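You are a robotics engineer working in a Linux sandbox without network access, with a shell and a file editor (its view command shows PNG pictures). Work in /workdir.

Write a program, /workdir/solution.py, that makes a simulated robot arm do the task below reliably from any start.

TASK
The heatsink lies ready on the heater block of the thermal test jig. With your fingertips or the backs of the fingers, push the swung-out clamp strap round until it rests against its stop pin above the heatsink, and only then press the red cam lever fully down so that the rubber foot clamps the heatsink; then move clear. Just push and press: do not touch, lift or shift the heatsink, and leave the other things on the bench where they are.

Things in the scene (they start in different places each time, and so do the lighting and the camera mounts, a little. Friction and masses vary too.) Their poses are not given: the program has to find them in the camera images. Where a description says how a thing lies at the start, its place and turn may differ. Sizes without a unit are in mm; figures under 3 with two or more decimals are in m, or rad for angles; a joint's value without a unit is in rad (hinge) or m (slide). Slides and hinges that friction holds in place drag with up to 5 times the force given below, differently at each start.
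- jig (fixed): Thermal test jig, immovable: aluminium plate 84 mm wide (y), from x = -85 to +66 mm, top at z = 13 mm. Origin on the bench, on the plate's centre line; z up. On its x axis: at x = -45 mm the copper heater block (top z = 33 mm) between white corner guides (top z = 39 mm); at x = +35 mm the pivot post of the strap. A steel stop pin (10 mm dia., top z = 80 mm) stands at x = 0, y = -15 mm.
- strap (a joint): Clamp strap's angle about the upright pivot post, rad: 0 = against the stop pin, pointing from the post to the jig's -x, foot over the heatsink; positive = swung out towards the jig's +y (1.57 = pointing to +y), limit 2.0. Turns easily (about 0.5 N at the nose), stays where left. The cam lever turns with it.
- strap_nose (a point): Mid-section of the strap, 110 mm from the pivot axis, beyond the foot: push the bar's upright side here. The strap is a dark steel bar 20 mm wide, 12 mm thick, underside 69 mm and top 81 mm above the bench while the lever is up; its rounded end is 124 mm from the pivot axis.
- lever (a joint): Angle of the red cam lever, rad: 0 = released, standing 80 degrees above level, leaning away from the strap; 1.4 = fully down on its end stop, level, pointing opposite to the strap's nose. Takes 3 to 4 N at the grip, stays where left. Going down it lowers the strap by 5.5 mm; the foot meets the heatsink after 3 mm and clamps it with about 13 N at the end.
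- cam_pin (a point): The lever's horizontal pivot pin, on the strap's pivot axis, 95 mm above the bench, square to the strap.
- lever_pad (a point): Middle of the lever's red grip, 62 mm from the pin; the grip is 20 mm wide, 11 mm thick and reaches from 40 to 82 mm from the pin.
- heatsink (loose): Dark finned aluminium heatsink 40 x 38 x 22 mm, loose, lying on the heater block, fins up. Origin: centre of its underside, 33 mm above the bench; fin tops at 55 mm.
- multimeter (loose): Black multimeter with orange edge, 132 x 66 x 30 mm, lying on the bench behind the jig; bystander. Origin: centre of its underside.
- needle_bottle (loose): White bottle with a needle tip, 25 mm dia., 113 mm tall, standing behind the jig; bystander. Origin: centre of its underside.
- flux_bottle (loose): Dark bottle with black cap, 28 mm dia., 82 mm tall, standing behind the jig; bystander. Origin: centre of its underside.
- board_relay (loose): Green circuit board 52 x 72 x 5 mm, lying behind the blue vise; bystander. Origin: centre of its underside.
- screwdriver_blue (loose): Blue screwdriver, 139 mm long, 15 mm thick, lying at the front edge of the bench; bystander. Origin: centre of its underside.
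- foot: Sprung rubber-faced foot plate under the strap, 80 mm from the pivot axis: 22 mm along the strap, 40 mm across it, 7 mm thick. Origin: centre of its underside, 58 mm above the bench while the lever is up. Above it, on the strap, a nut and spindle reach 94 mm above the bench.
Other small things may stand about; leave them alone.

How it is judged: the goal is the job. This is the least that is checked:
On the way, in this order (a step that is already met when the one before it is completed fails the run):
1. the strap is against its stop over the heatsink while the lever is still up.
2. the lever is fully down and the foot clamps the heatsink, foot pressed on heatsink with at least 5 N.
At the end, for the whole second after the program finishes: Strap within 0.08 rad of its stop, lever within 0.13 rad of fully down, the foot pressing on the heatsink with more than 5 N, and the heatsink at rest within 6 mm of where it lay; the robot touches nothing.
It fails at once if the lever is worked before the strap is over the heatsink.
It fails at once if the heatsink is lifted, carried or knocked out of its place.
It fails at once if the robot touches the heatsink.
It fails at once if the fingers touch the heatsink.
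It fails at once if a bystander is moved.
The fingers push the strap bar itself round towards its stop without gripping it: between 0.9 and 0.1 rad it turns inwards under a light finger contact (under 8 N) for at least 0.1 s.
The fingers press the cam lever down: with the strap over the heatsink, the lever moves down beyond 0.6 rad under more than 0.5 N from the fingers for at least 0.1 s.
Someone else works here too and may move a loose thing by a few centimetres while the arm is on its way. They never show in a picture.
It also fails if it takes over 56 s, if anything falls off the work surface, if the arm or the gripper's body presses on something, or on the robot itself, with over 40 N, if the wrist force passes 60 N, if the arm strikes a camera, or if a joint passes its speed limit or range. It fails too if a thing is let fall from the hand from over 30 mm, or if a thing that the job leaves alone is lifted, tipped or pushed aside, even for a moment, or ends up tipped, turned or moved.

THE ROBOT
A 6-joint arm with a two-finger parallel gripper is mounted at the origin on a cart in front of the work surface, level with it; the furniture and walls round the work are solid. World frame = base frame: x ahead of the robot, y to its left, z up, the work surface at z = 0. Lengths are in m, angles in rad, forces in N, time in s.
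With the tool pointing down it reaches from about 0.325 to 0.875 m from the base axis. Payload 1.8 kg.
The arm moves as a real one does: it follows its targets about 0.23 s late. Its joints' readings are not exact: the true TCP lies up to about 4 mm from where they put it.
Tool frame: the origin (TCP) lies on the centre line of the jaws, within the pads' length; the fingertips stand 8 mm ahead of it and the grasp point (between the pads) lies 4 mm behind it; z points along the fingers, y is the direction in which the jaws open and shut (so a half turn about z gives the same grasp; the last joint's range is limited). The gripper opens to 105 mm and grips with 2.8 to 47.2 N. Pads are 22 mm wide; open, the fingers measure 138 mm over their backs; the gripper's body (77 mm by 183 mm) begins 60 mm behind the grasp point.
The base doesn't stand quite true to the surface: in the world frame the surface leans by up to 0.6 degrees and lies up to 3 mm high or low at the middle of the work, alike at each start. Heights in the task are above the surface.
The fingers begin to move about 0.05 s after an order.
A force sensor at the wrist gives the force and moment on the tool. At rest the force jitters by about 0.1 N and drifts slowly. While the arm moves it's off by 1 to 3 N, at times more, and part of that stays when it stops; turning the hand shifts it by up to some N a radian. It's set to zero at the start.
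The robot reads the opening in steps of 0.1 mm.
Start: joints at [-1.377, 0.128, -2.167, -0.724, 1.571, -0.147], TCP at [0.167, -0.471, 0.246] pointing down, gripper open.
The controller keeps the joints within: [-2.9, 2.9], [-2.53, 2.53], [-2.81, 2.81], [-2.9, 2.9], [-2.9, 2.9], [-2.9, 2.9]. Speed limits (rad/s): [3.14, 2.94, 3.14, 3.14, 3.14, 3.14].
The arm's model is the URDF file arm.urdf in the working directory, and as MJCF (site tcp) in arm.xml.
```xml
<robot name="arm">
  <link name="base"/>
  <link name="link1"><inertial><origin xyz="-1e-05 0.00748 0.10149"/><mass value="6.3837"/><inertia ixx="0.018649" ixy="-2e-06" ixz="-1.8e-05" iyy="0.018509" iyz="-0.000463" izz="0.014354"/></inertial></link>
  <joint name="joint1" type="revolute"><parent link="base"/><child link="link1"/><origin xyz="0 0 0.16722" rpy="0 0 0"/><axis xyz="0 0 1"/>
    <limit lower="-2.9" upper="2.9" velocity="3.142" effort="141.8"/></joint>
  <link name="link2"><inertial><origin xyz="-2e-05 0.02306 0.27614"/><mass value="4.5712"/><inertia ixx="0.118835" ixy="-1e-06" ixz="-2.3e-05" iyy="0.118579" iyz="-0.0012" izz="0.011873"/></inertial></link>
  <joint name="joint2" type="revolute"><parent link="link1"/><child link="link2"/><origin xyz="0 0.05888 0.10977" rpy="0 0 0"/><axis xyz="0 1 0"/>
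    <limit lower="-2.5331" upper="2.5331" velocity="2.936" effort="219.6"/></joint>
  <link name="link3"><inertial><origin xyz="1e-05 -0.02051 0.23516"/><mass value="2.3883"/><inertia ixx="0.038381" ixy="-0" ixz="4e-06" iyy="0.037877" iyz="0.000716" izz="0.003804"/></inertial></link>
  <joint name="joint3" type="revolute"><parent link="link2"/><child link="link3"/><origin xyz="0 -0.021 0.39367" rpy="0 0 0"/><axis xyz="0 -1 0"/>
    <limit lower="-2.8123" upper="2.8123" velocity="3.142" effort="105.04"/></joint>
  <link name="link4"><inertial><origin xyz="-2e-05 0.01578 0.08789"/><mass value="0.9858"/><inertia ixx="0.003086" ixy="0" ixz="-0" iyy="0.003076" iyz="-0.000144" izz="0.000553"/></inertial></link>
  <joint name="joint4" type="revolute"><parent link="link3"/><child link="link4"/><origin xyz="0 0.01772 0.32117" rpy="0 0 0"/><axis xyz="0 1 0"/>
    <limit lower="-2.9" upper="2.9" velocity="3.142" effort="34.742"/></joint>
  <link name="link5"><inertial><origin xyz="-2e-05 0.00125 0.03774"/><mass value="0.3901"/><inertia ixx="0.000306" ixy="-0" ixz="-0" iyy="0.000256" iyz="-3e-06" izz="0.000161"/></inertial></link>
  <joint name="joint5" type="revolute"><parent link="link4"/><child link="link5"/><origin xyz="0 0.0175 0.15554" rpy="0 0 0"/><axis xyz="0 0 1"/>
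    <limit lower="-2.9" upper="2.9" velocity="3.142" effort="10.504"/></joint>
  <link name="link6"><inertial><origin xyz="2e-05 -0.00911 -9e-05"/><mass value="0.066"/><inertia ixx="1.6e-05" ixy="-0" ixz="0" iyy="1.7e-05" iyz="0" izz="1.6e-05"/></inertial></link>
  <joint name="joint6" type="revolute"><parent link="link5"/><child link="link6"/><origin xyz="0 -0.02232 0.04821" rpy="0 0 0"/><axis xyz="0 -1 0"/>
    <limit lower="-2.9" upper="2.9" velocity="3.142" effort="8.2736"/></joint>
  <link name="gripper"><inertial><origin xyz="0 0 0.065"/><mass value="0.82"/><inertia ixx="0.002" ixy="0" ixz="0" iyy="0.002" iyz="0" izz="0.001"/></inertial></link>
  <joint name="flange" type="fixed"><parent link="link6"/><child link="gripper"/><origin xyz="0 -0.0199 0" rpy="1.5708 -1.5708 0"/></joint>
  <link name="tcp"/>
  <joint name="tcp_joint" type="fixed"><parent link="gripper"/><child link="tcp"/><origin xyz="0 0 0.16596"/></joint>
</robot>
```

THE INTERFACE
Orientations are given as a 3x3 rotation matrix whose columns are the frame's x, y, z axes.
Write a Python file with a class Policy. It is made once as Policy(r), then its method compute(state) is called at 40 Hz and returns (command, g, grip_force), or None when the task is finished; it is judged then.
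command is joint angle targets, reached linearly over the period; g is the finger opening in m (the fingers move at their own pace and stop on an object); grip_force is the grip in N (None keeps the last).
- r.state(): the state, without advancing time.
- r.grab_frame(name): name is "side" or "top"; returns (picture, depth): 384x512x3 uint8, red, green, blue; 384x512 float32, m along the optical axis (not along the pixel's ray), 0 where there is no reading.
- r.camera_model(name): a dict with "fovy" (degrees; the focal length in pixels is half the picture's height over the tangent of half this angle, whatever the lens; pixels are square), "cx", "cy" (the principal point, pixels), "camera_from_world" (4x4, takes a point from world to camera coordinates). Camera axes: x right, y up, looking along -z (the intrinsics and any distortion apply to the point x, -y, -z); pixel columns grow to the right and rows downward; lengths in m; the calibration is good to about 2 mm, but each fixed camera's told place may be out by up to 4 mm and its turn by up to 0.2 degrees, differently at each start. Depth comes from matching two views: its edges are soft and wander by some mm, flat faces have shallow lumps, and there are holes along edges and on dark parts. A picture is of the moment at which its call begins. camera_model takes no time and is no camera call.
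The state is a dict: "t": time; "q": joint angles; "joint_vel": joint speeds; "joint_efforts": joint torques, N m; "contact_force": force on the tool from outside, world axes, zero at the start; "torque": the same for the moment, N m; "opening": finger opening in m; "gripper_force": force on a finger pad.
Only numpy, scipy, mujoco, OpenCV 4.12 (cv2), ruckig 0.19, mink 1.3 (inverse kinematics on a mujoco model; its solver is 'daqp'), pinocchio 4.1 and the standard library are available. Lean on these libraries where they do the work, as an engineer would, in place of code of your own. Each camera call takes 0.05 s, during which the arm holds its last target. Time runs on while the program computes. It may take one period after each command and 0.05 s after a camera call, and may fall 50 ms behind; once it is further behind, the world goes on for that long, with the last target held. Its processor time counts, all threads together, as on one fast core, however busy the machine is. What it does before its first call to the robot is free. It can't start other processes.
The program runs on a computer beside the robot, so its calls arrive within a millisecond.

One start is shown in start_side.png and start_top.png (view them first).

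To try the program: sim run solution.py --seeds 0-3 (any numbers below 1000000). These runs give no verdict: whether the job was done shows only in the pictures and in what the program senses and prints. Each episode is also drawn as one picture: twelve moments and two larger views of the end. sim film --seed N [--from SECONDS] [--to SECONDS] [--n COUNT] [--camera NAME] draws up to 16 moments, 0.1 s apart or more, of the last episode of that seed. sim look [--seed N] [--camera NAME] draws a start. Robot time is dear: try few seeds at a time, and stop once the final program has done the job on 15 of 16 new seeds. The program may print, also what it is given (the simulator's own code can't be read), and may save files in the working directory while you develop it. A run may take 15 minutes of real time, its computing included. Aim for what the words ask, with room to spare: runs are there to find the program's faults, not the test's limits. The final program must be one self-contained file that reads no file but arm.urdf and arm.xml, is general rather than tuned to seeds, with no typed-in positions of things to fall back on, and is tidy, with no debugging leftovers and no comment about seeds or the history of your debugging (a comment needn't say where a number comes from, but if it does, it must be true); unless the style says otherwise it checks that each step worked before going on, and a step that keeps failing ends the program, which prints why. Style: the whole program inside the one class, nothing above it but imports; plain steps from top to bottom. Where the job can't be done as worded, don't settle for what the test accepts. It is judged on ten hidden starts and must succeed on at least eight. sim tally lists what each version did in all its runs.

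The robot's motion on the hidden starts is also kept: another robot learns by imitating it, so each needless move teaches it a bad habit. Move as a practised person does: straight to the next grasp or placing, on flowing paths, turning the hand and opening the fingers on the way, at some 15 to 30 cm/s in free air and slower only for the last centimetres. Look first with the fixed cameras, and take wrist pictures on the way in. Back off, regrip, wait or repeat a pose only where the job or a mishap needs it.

View /workdir/start_side.png

View /workdir/start_top.png

```bash
cd /workdir; ls -la; cat arm.xml; sim --help; nproc
```

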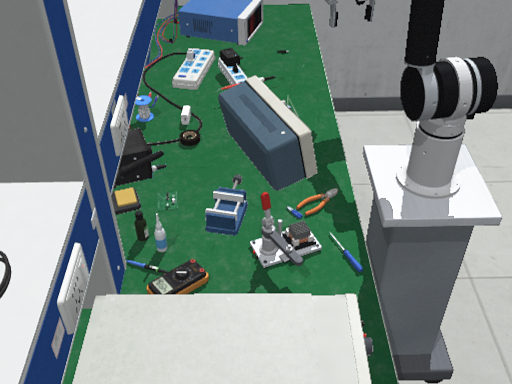

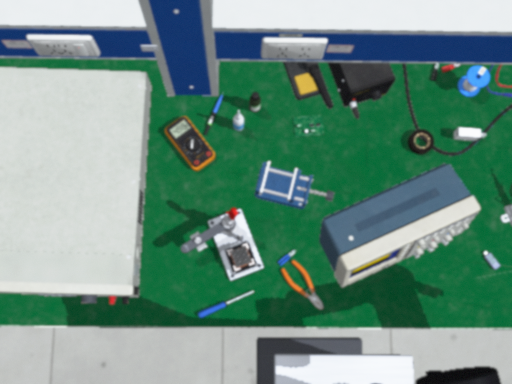

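```text
total 552
drwxr-xr-x  3 agent agent   4096 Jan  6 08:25 .
drwxr-xr-x 23 root  root    4096 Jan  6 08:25 ..
-rw-r--r--  1 agent agent   3051 Jan  1  1970 arm.urdf
-rw-r--r--  1 agent agent   2089 Jan  1  1970 arm.xml
drwxr-xr-x  2 agent agent   4096 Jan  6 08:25 pics
-rw-r--r--  1 agent agent 281608 Jan  1  1970 start_side.png
-rw-r--r--  1 agent agent 258219 Jan  1  1970 start_top.png
<mujoco model="arm">
  <compiler angle="radian" eulerseq="XYZ"/>
  <worldbody>
    <body name="link1" pos="0 0 0.16722" euler="0 0 0">
      <joint name="joint1" axis="0 0 1" range="-2.9 2.9" armature="4.06"/>
      <inertial pos="-1e-05 0.00748 0.10149" mass="6.3837" fullinertia="0.018649 0.018509 0.014354 -2e-06 -1.8e-05 -0.000463"/>
      <body name="link2" pos="0 0.05888 0.10977" euler="0 0 0">
        <joint name="joint2" axis="0 1 0" range="-2.5331 2.5331" armature="10.9"/>
        <inertial pos="-2e-05 0.02306 0.27614" mass="4.5712" fullinertia="0.118835 0.118579 0.011873 -1e-06 -2.3e-05 -0.0012"/>
        <body name="link3" pos="0 -0.021 0.39367" euler="0 0 0">
          <joint name="joint3" axis="0 -1 0" range="-2.8123 2.8123" armature="1.44"/>
          <inertial pos="1e-05 -0.02051 0.23516" mass="2.3883" fullinertia="0.038381 0.037877 0.003804 -0 4e-06 0.000716"/>
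          <body name="link4" pos="0 0.01772 0.32117" euler="0 0 0">
            <joint name="joint4" axis="0 1 0" range="-2.9 2.9" armature="0.226"/>
            <inertial pos="-2e-05 0.01578 0.08789" mass="0.9858" fullinertia="0.003086 0.003076 0.000553 0 -0 -0.000144"/>
            <body name="link5" pos="0 0.0175 0.15554" euler="0 0 0">
              <joint name="joint5" axis="0 0 1" range="-2.9 2.9" armature="0.0666"/>
              <inertial pos="-2e-05 0.00125 0.03774" mass="0.3901" fullinertia="0.000306 0.000256 0.000161 -0 -0 -3e-06"/>
              <body name="link6" pos="0 -0.02232 0.04821" euler="0 0 0">
                <joint name="joint6" axis="0 -1 0" range="-2.9 2.9" armature="0.0197"/>
                <inertial pos="2e-05 -0.00911 -9e-05" mass="0.066" fullinertia="1.6e-05 1.7e-05 1.6e-05 -0 0 0"/>
                <body name="gripper" pos="0 -0.0199 0" euler="1.5708 -1.5708 0">
                  <inertial pos="0 0 0.065" mass="0.82" diaginertia="0.002 0.002 0.001"/>
                  <site name="tcp" pos="0 0 0.16596"/>
                </body>
              </body>
            </body>
          </body>
        </body>
      </body>
    </body>
  </worldbody>
</mujoco>usage: sim [-h] {run,look,film,tally} ...

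positional arguments:
  {run,look,film,tally}

options:
  -h, --help            show this help message and exit
4
```

```bash
cd /workdir; sim run --help; sim look --help; sim film --help; mkdir -p dev; cat > dev/grab.py <<'E'
import numpy as np, pickle, time, os
class Policy:
    def __init__(s, r):
        d={'state':r.state()}
        for n in ('side','top'):
            d[n]=[r.grab_frame(n) for _ in range(2)]; d[n+'_m']=r.camera_model(n)
        i=len([f for f in os.listdir('/workdir/dev') if f.endswith('.pkl')])
        pickle.dump(d,open('/workdir/dev/f%d_%d.pkl'%(i,os.getpid()),'wb'))
        print(i,d['state'],d['side_m'],d['top_m'])
    def compute(s,st): return None
E
sim run dev/grab.py --seeds 0-0; ls dev pics
```

```text
usage: sim run [-h] [--seeds SEEDS] [--film] program

positional arguments:
  program

options:
  -h, --help     show this help message and exit
  --seeds SEEDS
  --film
usage: sim look [-h] [--seed SEED] [--camera CAMERA]

options:
  -h, --help       show this help message and exit
  --seed SEED
  --camera CAMERA
usage: sim film [-h] [--seed SEED] [--from START] [--to STOP] [--n N]
                [--camera CAMERA]

options:
  -h, --help       show this help message and exit
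  --seed SEED
  --from START
  --to STOP
  --n N
  --camera CAMERA
seed 0: ran (1.5 s)
  peaks (forces smoothed over 0.04 s; joint_speed as a share of its limit): {'wrist_N': 0.01, 'joint_speed': 0.0}
  printed:
    0 {'t': 0.0, 'q': array([-1.37670397,  0.12879885, -2.16787883, -0.72373846,  1.57080195,
           -0.14672138]), 'joint_vel': array([ 5.03658559e-04, -3.48445662e-04, -1.11756305e-03,  1.42784853e-05,
           -6.82120991e-04,  7.23971189e-06]), 'joint_efforts': array([-1.21438376e-01, -2.54327051e+01,  1.27107660e+01, -3.29070484e+00,
           -3.90677626e-03,  1.69106374e-03]), 'contact_force': array([0., 0., 0.]), 'torque': array([-7.55187549e-05, -1.06257301e-03,  6.42761463e-04]), 'gripper_force': 0.0, 'opening': 0.105336} {'fovy': 36.893018116959624, 'cx': 249.77355703464897, 'cy': 200.12073953330898, 'camera_from_world': array([[-0.99987522, -0.00792365, -0.01366599,  0.48219148],
           [-0.00507252, -0.6582443 ,  0.7527873 ,  0.05991736],
           [-0.01496038,  0.75276269,  0.65812197, -1.56083617],
           [ 0.        ,  0.        ,  0.        ,  1.        ]])} {'fovy': 35.661698287945754, 'cx': 246.9318802508674, 'cy': 202.72509960472584, 'camera_from_world': array([[ 0.00401104, -0.999972  , -0.0063177 ,  0.24662382],
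           [ 0.98201953,  0.00274647,  0.18875939, -0.51074366],
           [-0.18873676, -0.00696122,  0.98200304, -1.32966714],
           [ 0.        ,  0.        ,  0.        ,  1.        ]])}
1 run
dev:
f0_928.pkl
grab.py

pics:
```

```bash
cd /workdir; sim run dev/grab.py --seeds 1-7 | grep -E "^seed|^ +[0-9] " | cut -c1-60; ls dev pics; python -c "import matplotlib; print('mpl')"; python -c "import mink,ruckig,cv2;print('ok')"
```

```text
seed 1: ran (1.5 s)
    1 {'t': 0.0, 'q': array([-1.37669381,  0.12880816, -2.16
seed 2: ran (1.5 s)
    3 {'t': 0.0, 'q': array([-1.37668013,  0.1288085 , -2.16
seed 3: ran (1.5 s)
    2 {'t': 0.0, 'q': array([-1.37668999,  0.12880668, -2.16
seed 4: ran (1.5 s)
    4 {'t': 0.0, 'q': array([-1.37669141,  0.12880858, -2.16
seed 5: ran (1.5 s)
    5 {'t': 0.0, 'q': array([-1.37668922,  0.12879781, -2.16
seed 6: ran (1.5 s)
    6 {'t': 0.0, 'q': array([-1.37670488,  0.12879614, -2.16
seed 7: ran (1.5 s)
    7 {'t': 0.0, 'q': array([-1.37670116,  0.12880893, -2.16
dev:
f0_928.pkl
f1_960.pkl
f2_961.pkl
f3_962.pkl
f4_963.pkl
f5_992.pkl
f6_995.pkl
f7_998.pkl
grab.py

pics:
ok
Traceback (most recent call last):
  File "<string>", line 1, in <module>
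    import matplotlib; print('mpl')
    ^^^^^^^^^^^^^^^^^
ModuleNotFoundError: No module named 'matplotlib'
```

```bash
cd /workdir; cat > dev/v.py <<'E'
import numpy as np, pickle, glob, cv2
def load(i): return pickle.load(open(glob.glob('/workdir/dev/f%d_*.pkl'%i)[0],'rb'))
def cloud(dep,m):
    f=192/np.tan(np.radians(m['fovy'])/2); v,u=np.mgrid[:384,:512]
    P=np.stack([(u-m['cx'])/f*dep,-(v-m['cy'])/f*dep,-dep],-1)
    T=np.linalg.inv(m['camera_from_world']); return P@T[:3,:3].T+T[:3,3]
def proj(p,m):
    f=192/np.tan(np.radians(m['fovy'])/2); T=m['camera_from_world']; c=np.asarray(p)@T[:3,:3].T+T[:3,3]
    return np.stack([m['cx']+f*c[...,0]/-c[...,2],m['cy']-f*c[...,1]/-c[...,2]],-1)
if __name__=='__main__':
    for n in('top','side'):
        cv2.imwrite(f'dev/all_{n}.png',np.vstack([np.hstack([load(i*3+j if i*3+j<8 else 0)[n][0][0][...,::-1] for j in range(3)]) for i in range(3)]))
        rows=[]
        for i in range(4):
            d=load(i); im,dep=d[n][0]; P=cloud(dep,d[n+'_m'])
            u,v=proj([.48,.28,.04],d[n+'_m']).astype(int)
            h=cv2.applyColorMap(np.clip((P[...,2]+.01)/.19*255,0,255).astype(np.uint8),cv2.COLORMAP_TURBO); h[dep==0]=0
            rows.append(np.vstack([cv2.resize(a[v-65:v+65,u-65:u+65],None,fx=3.5,fy=3.5,interpolation=cv2.INTER_NEAREST) for a in(im[...,::-1],h)]))
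        cv2.imwrite(f'dev/z_{n}.png',np.hstack(rows))
    d=load(0);print(d['top_m'].keys(), np.linalg.inv(d['top_m']['camera_from_world'])[:3,3],np.linalg.inv(d['side_m']['camera_from_world'])[:3,3])
E
python dev/v.py
```

View /workdir/dev/all_top.png

View /workdir/dev/z_top.png

View /workdir/dev/z_side.png

```text
dict_keys(['fovy', 'cx', 'cy', 'camera_from_world']) [0.24961396 0.23876355 1.40370294] [0.45908454 1.21820021 0.98870517]
```

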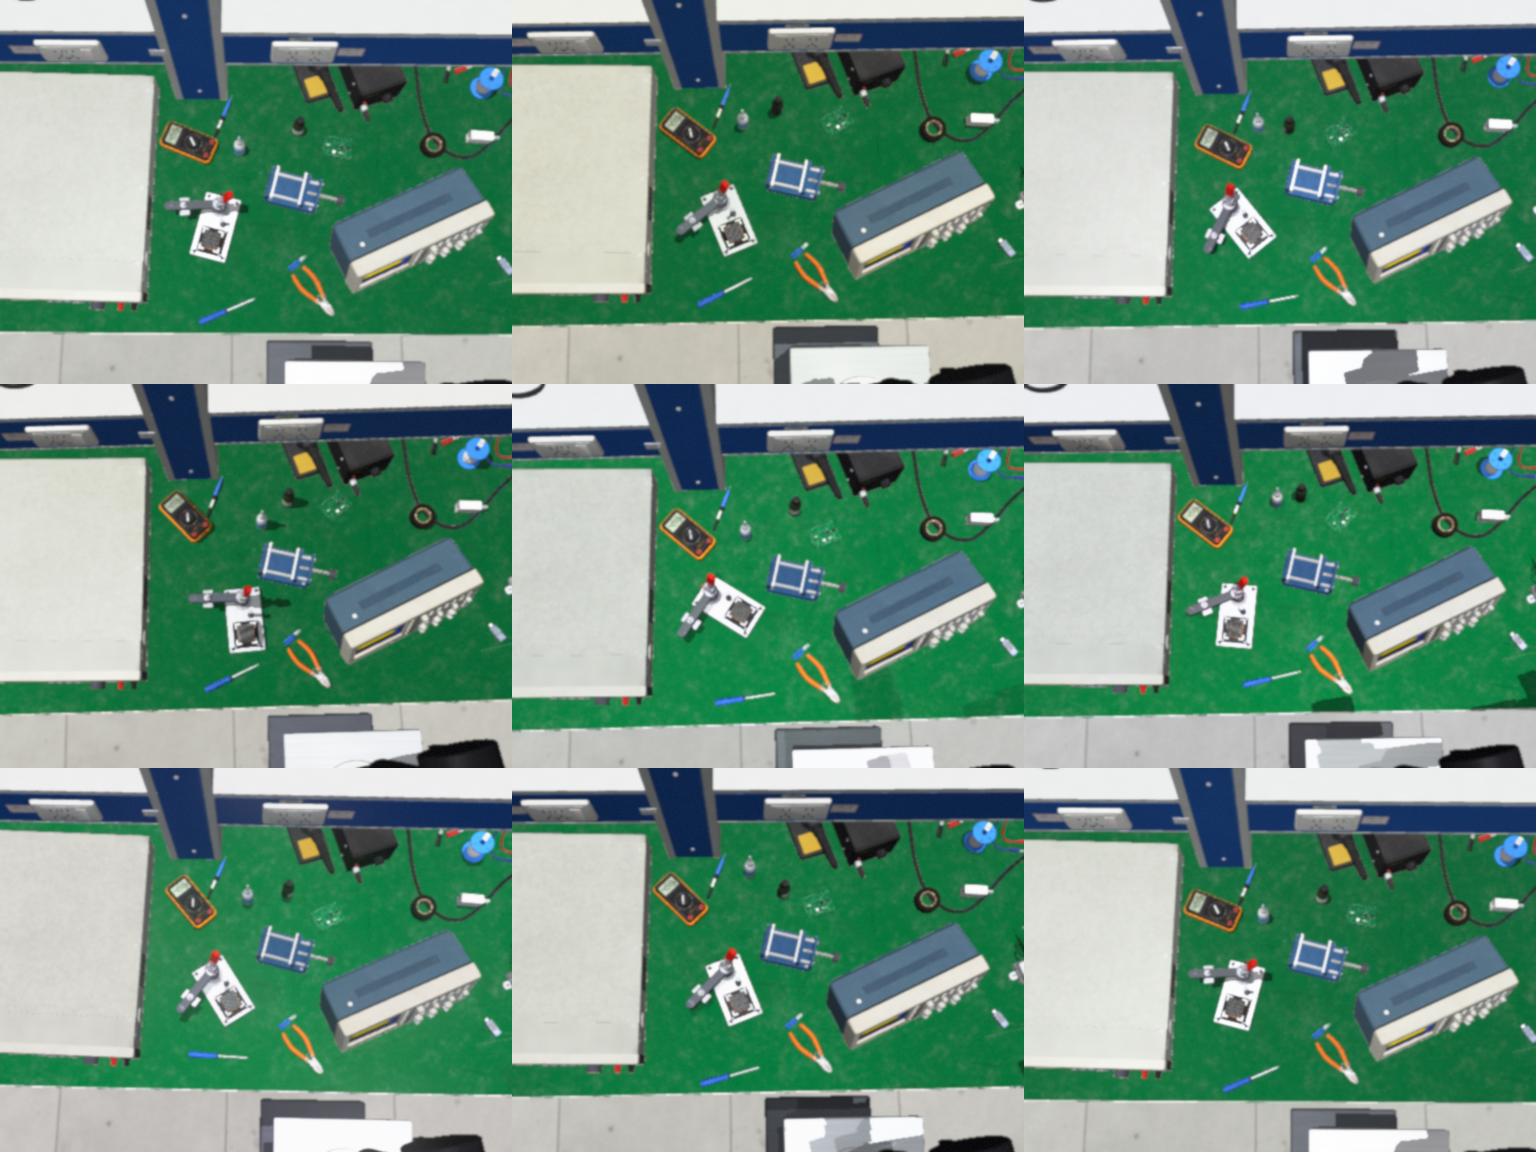

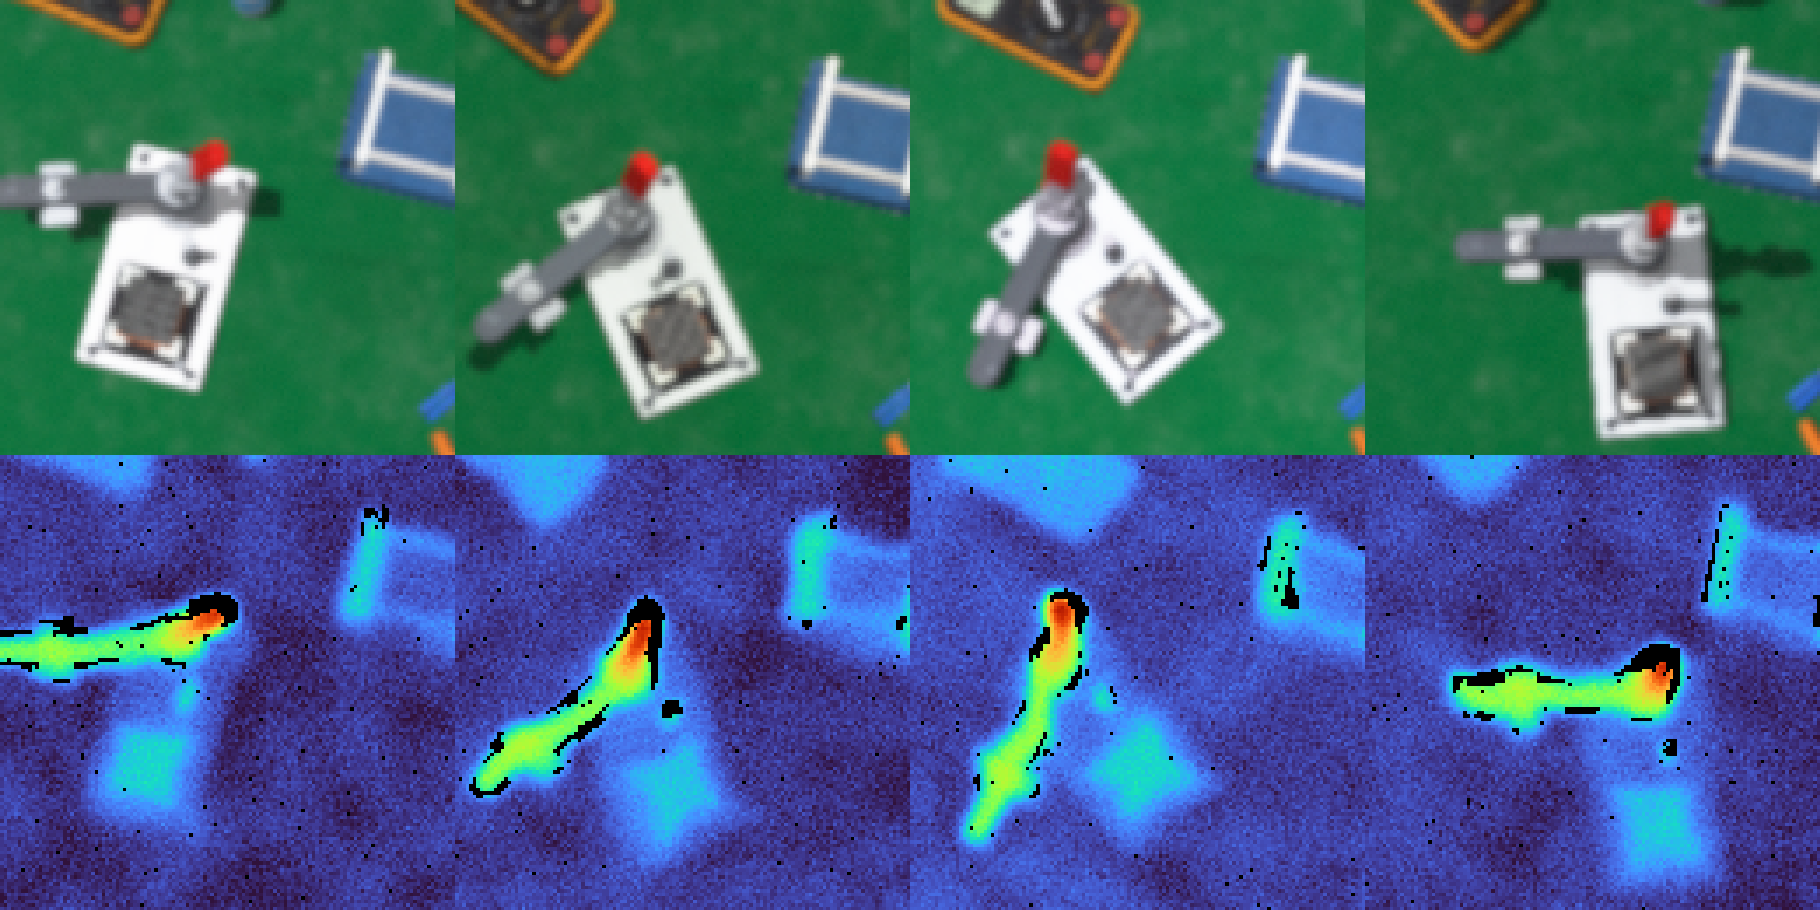

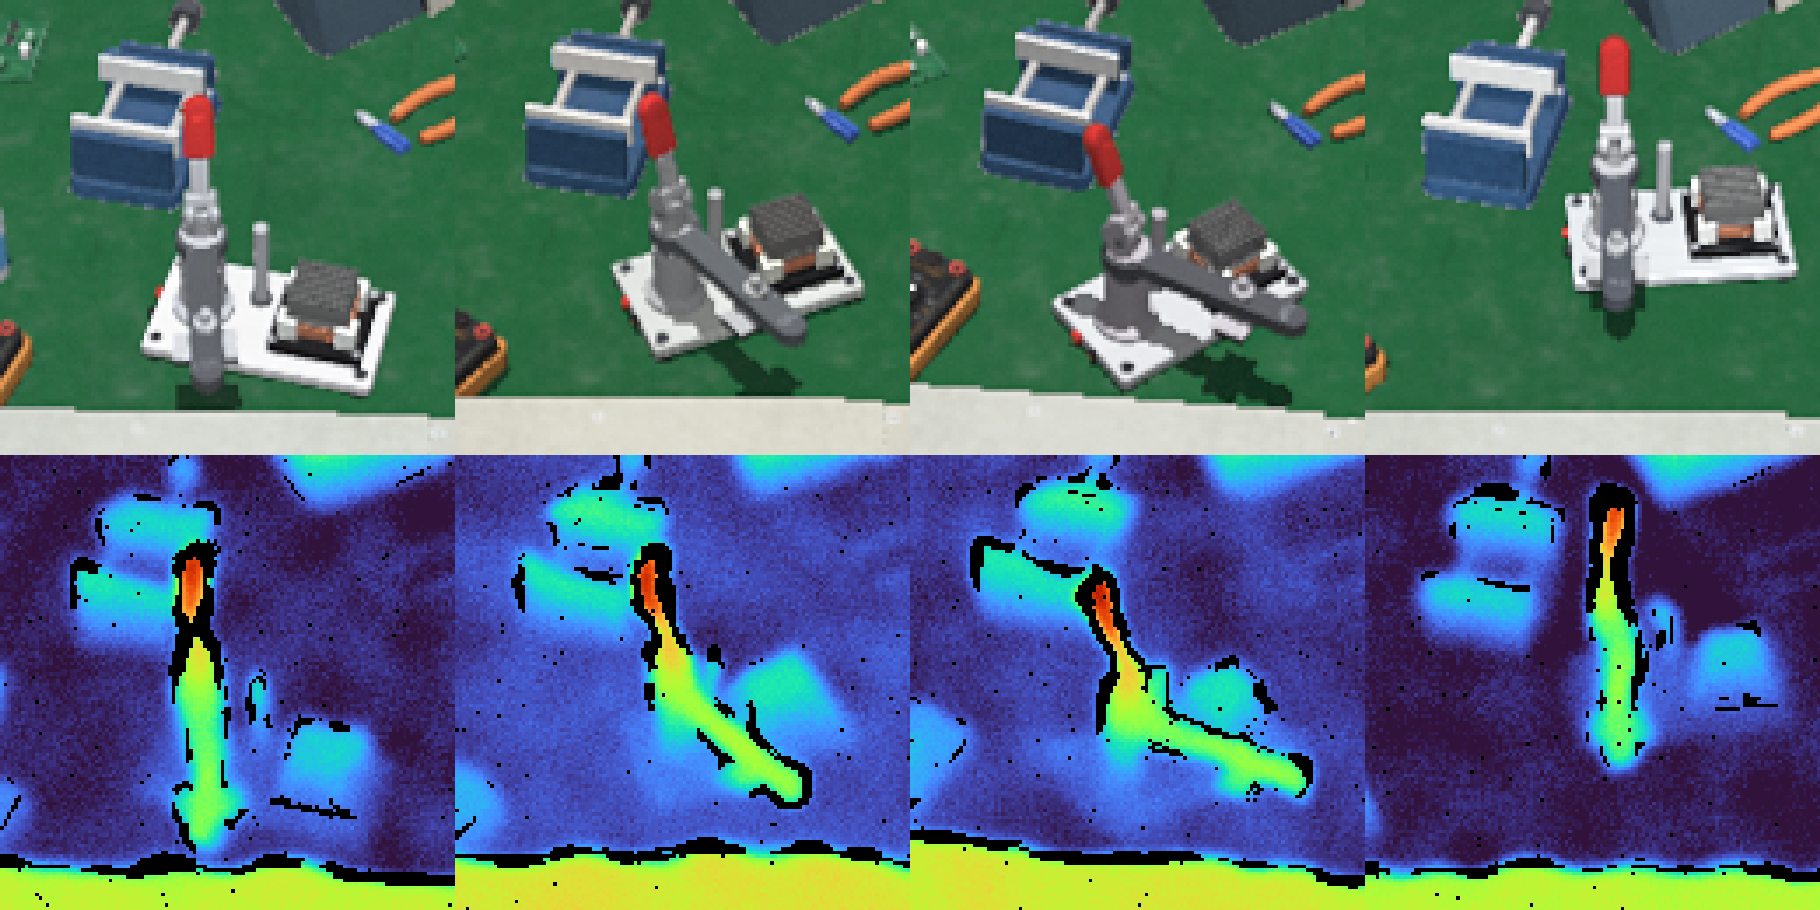

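```bash
cd /workdir; cat > dev/h.py <<'E'
from v import *
H=np.full((500,700),-.05)
for i in [0]:
  d=load(i)
  for n in('top','side'):
    im,dep=d[n][0];P=cloud(dep,d[n+'_m'])[dep>0]
    r=((1.0-P[:,0])/.004).astype(int);c=((.8-P[:,1])/.004).astype(int);ok=(r>=0)&(r<250)&(c>=0)&(c<400)
    np.maximum.at(H,(r[ok],c[ok]),P[ok,2])
H=H[:250,:400]
h=cv2.resize(cv2.applyColorMap(np.clip((H+.01)/.35*255,0,255).astype(np.uint8),cv2.COLORMAP_TURBO),None,fx=4,fy=4,interpolation=0)
for x in np.arange(.2,1,.1):
  for y in np.arange(-.7,.8,.1):
    r=int((1-x)/.004);c=int((.8-y)/.004)
    cv2.putText(h,'%.1f,%.1f'%(x,y),(c*4,r*4),0,.4,(255,255,255));cv2.putText(h,'%d'%(1000*H[r-3:r+3,c-3:c+3].max()),(c*4,r*4+14),0,.45,(255,255,255));cv2.circle(h,(c*4,r*4),2,(255,255,255))
cv2.imwrite('dev/h.png',h)
E
python dev/h.py; sim look --seed 0; sim film --seed 0; ls pics
```

View /workdir/dev/h.png

```text
picture: /workdir/pics/look_1.png
picture: /workdir/pics/part_0_0.png
look_1.png
part_0_0.png
```

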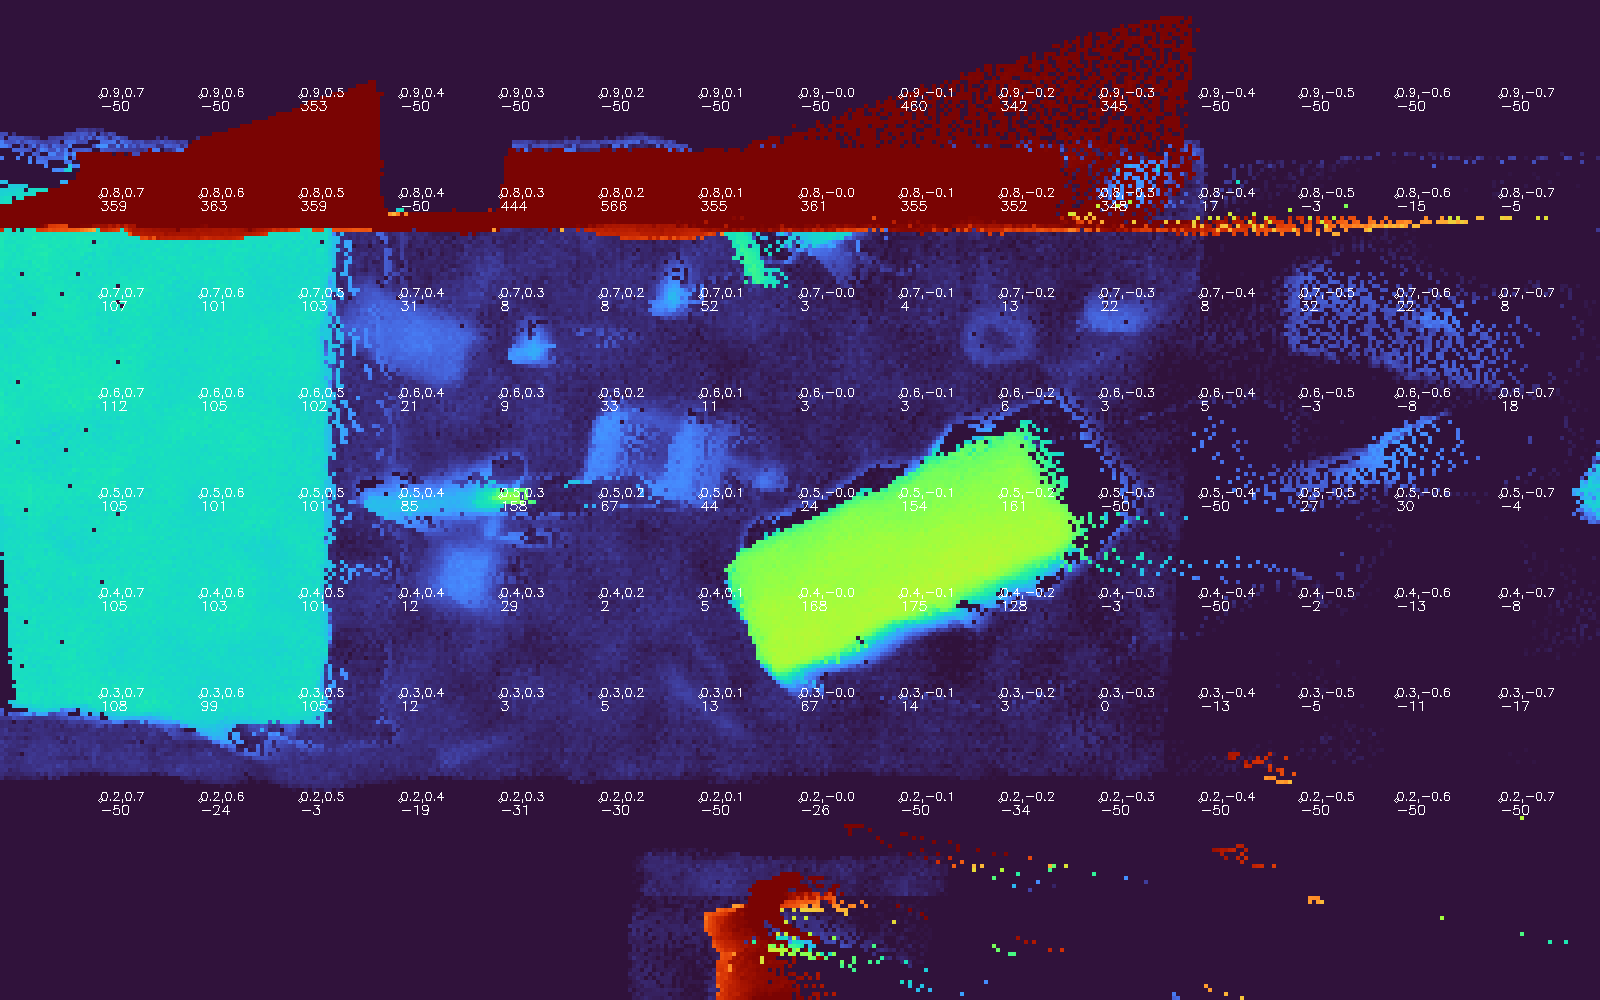

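View /workdir/pics/look_1.png

View /workdir/pics/part_0_0.png

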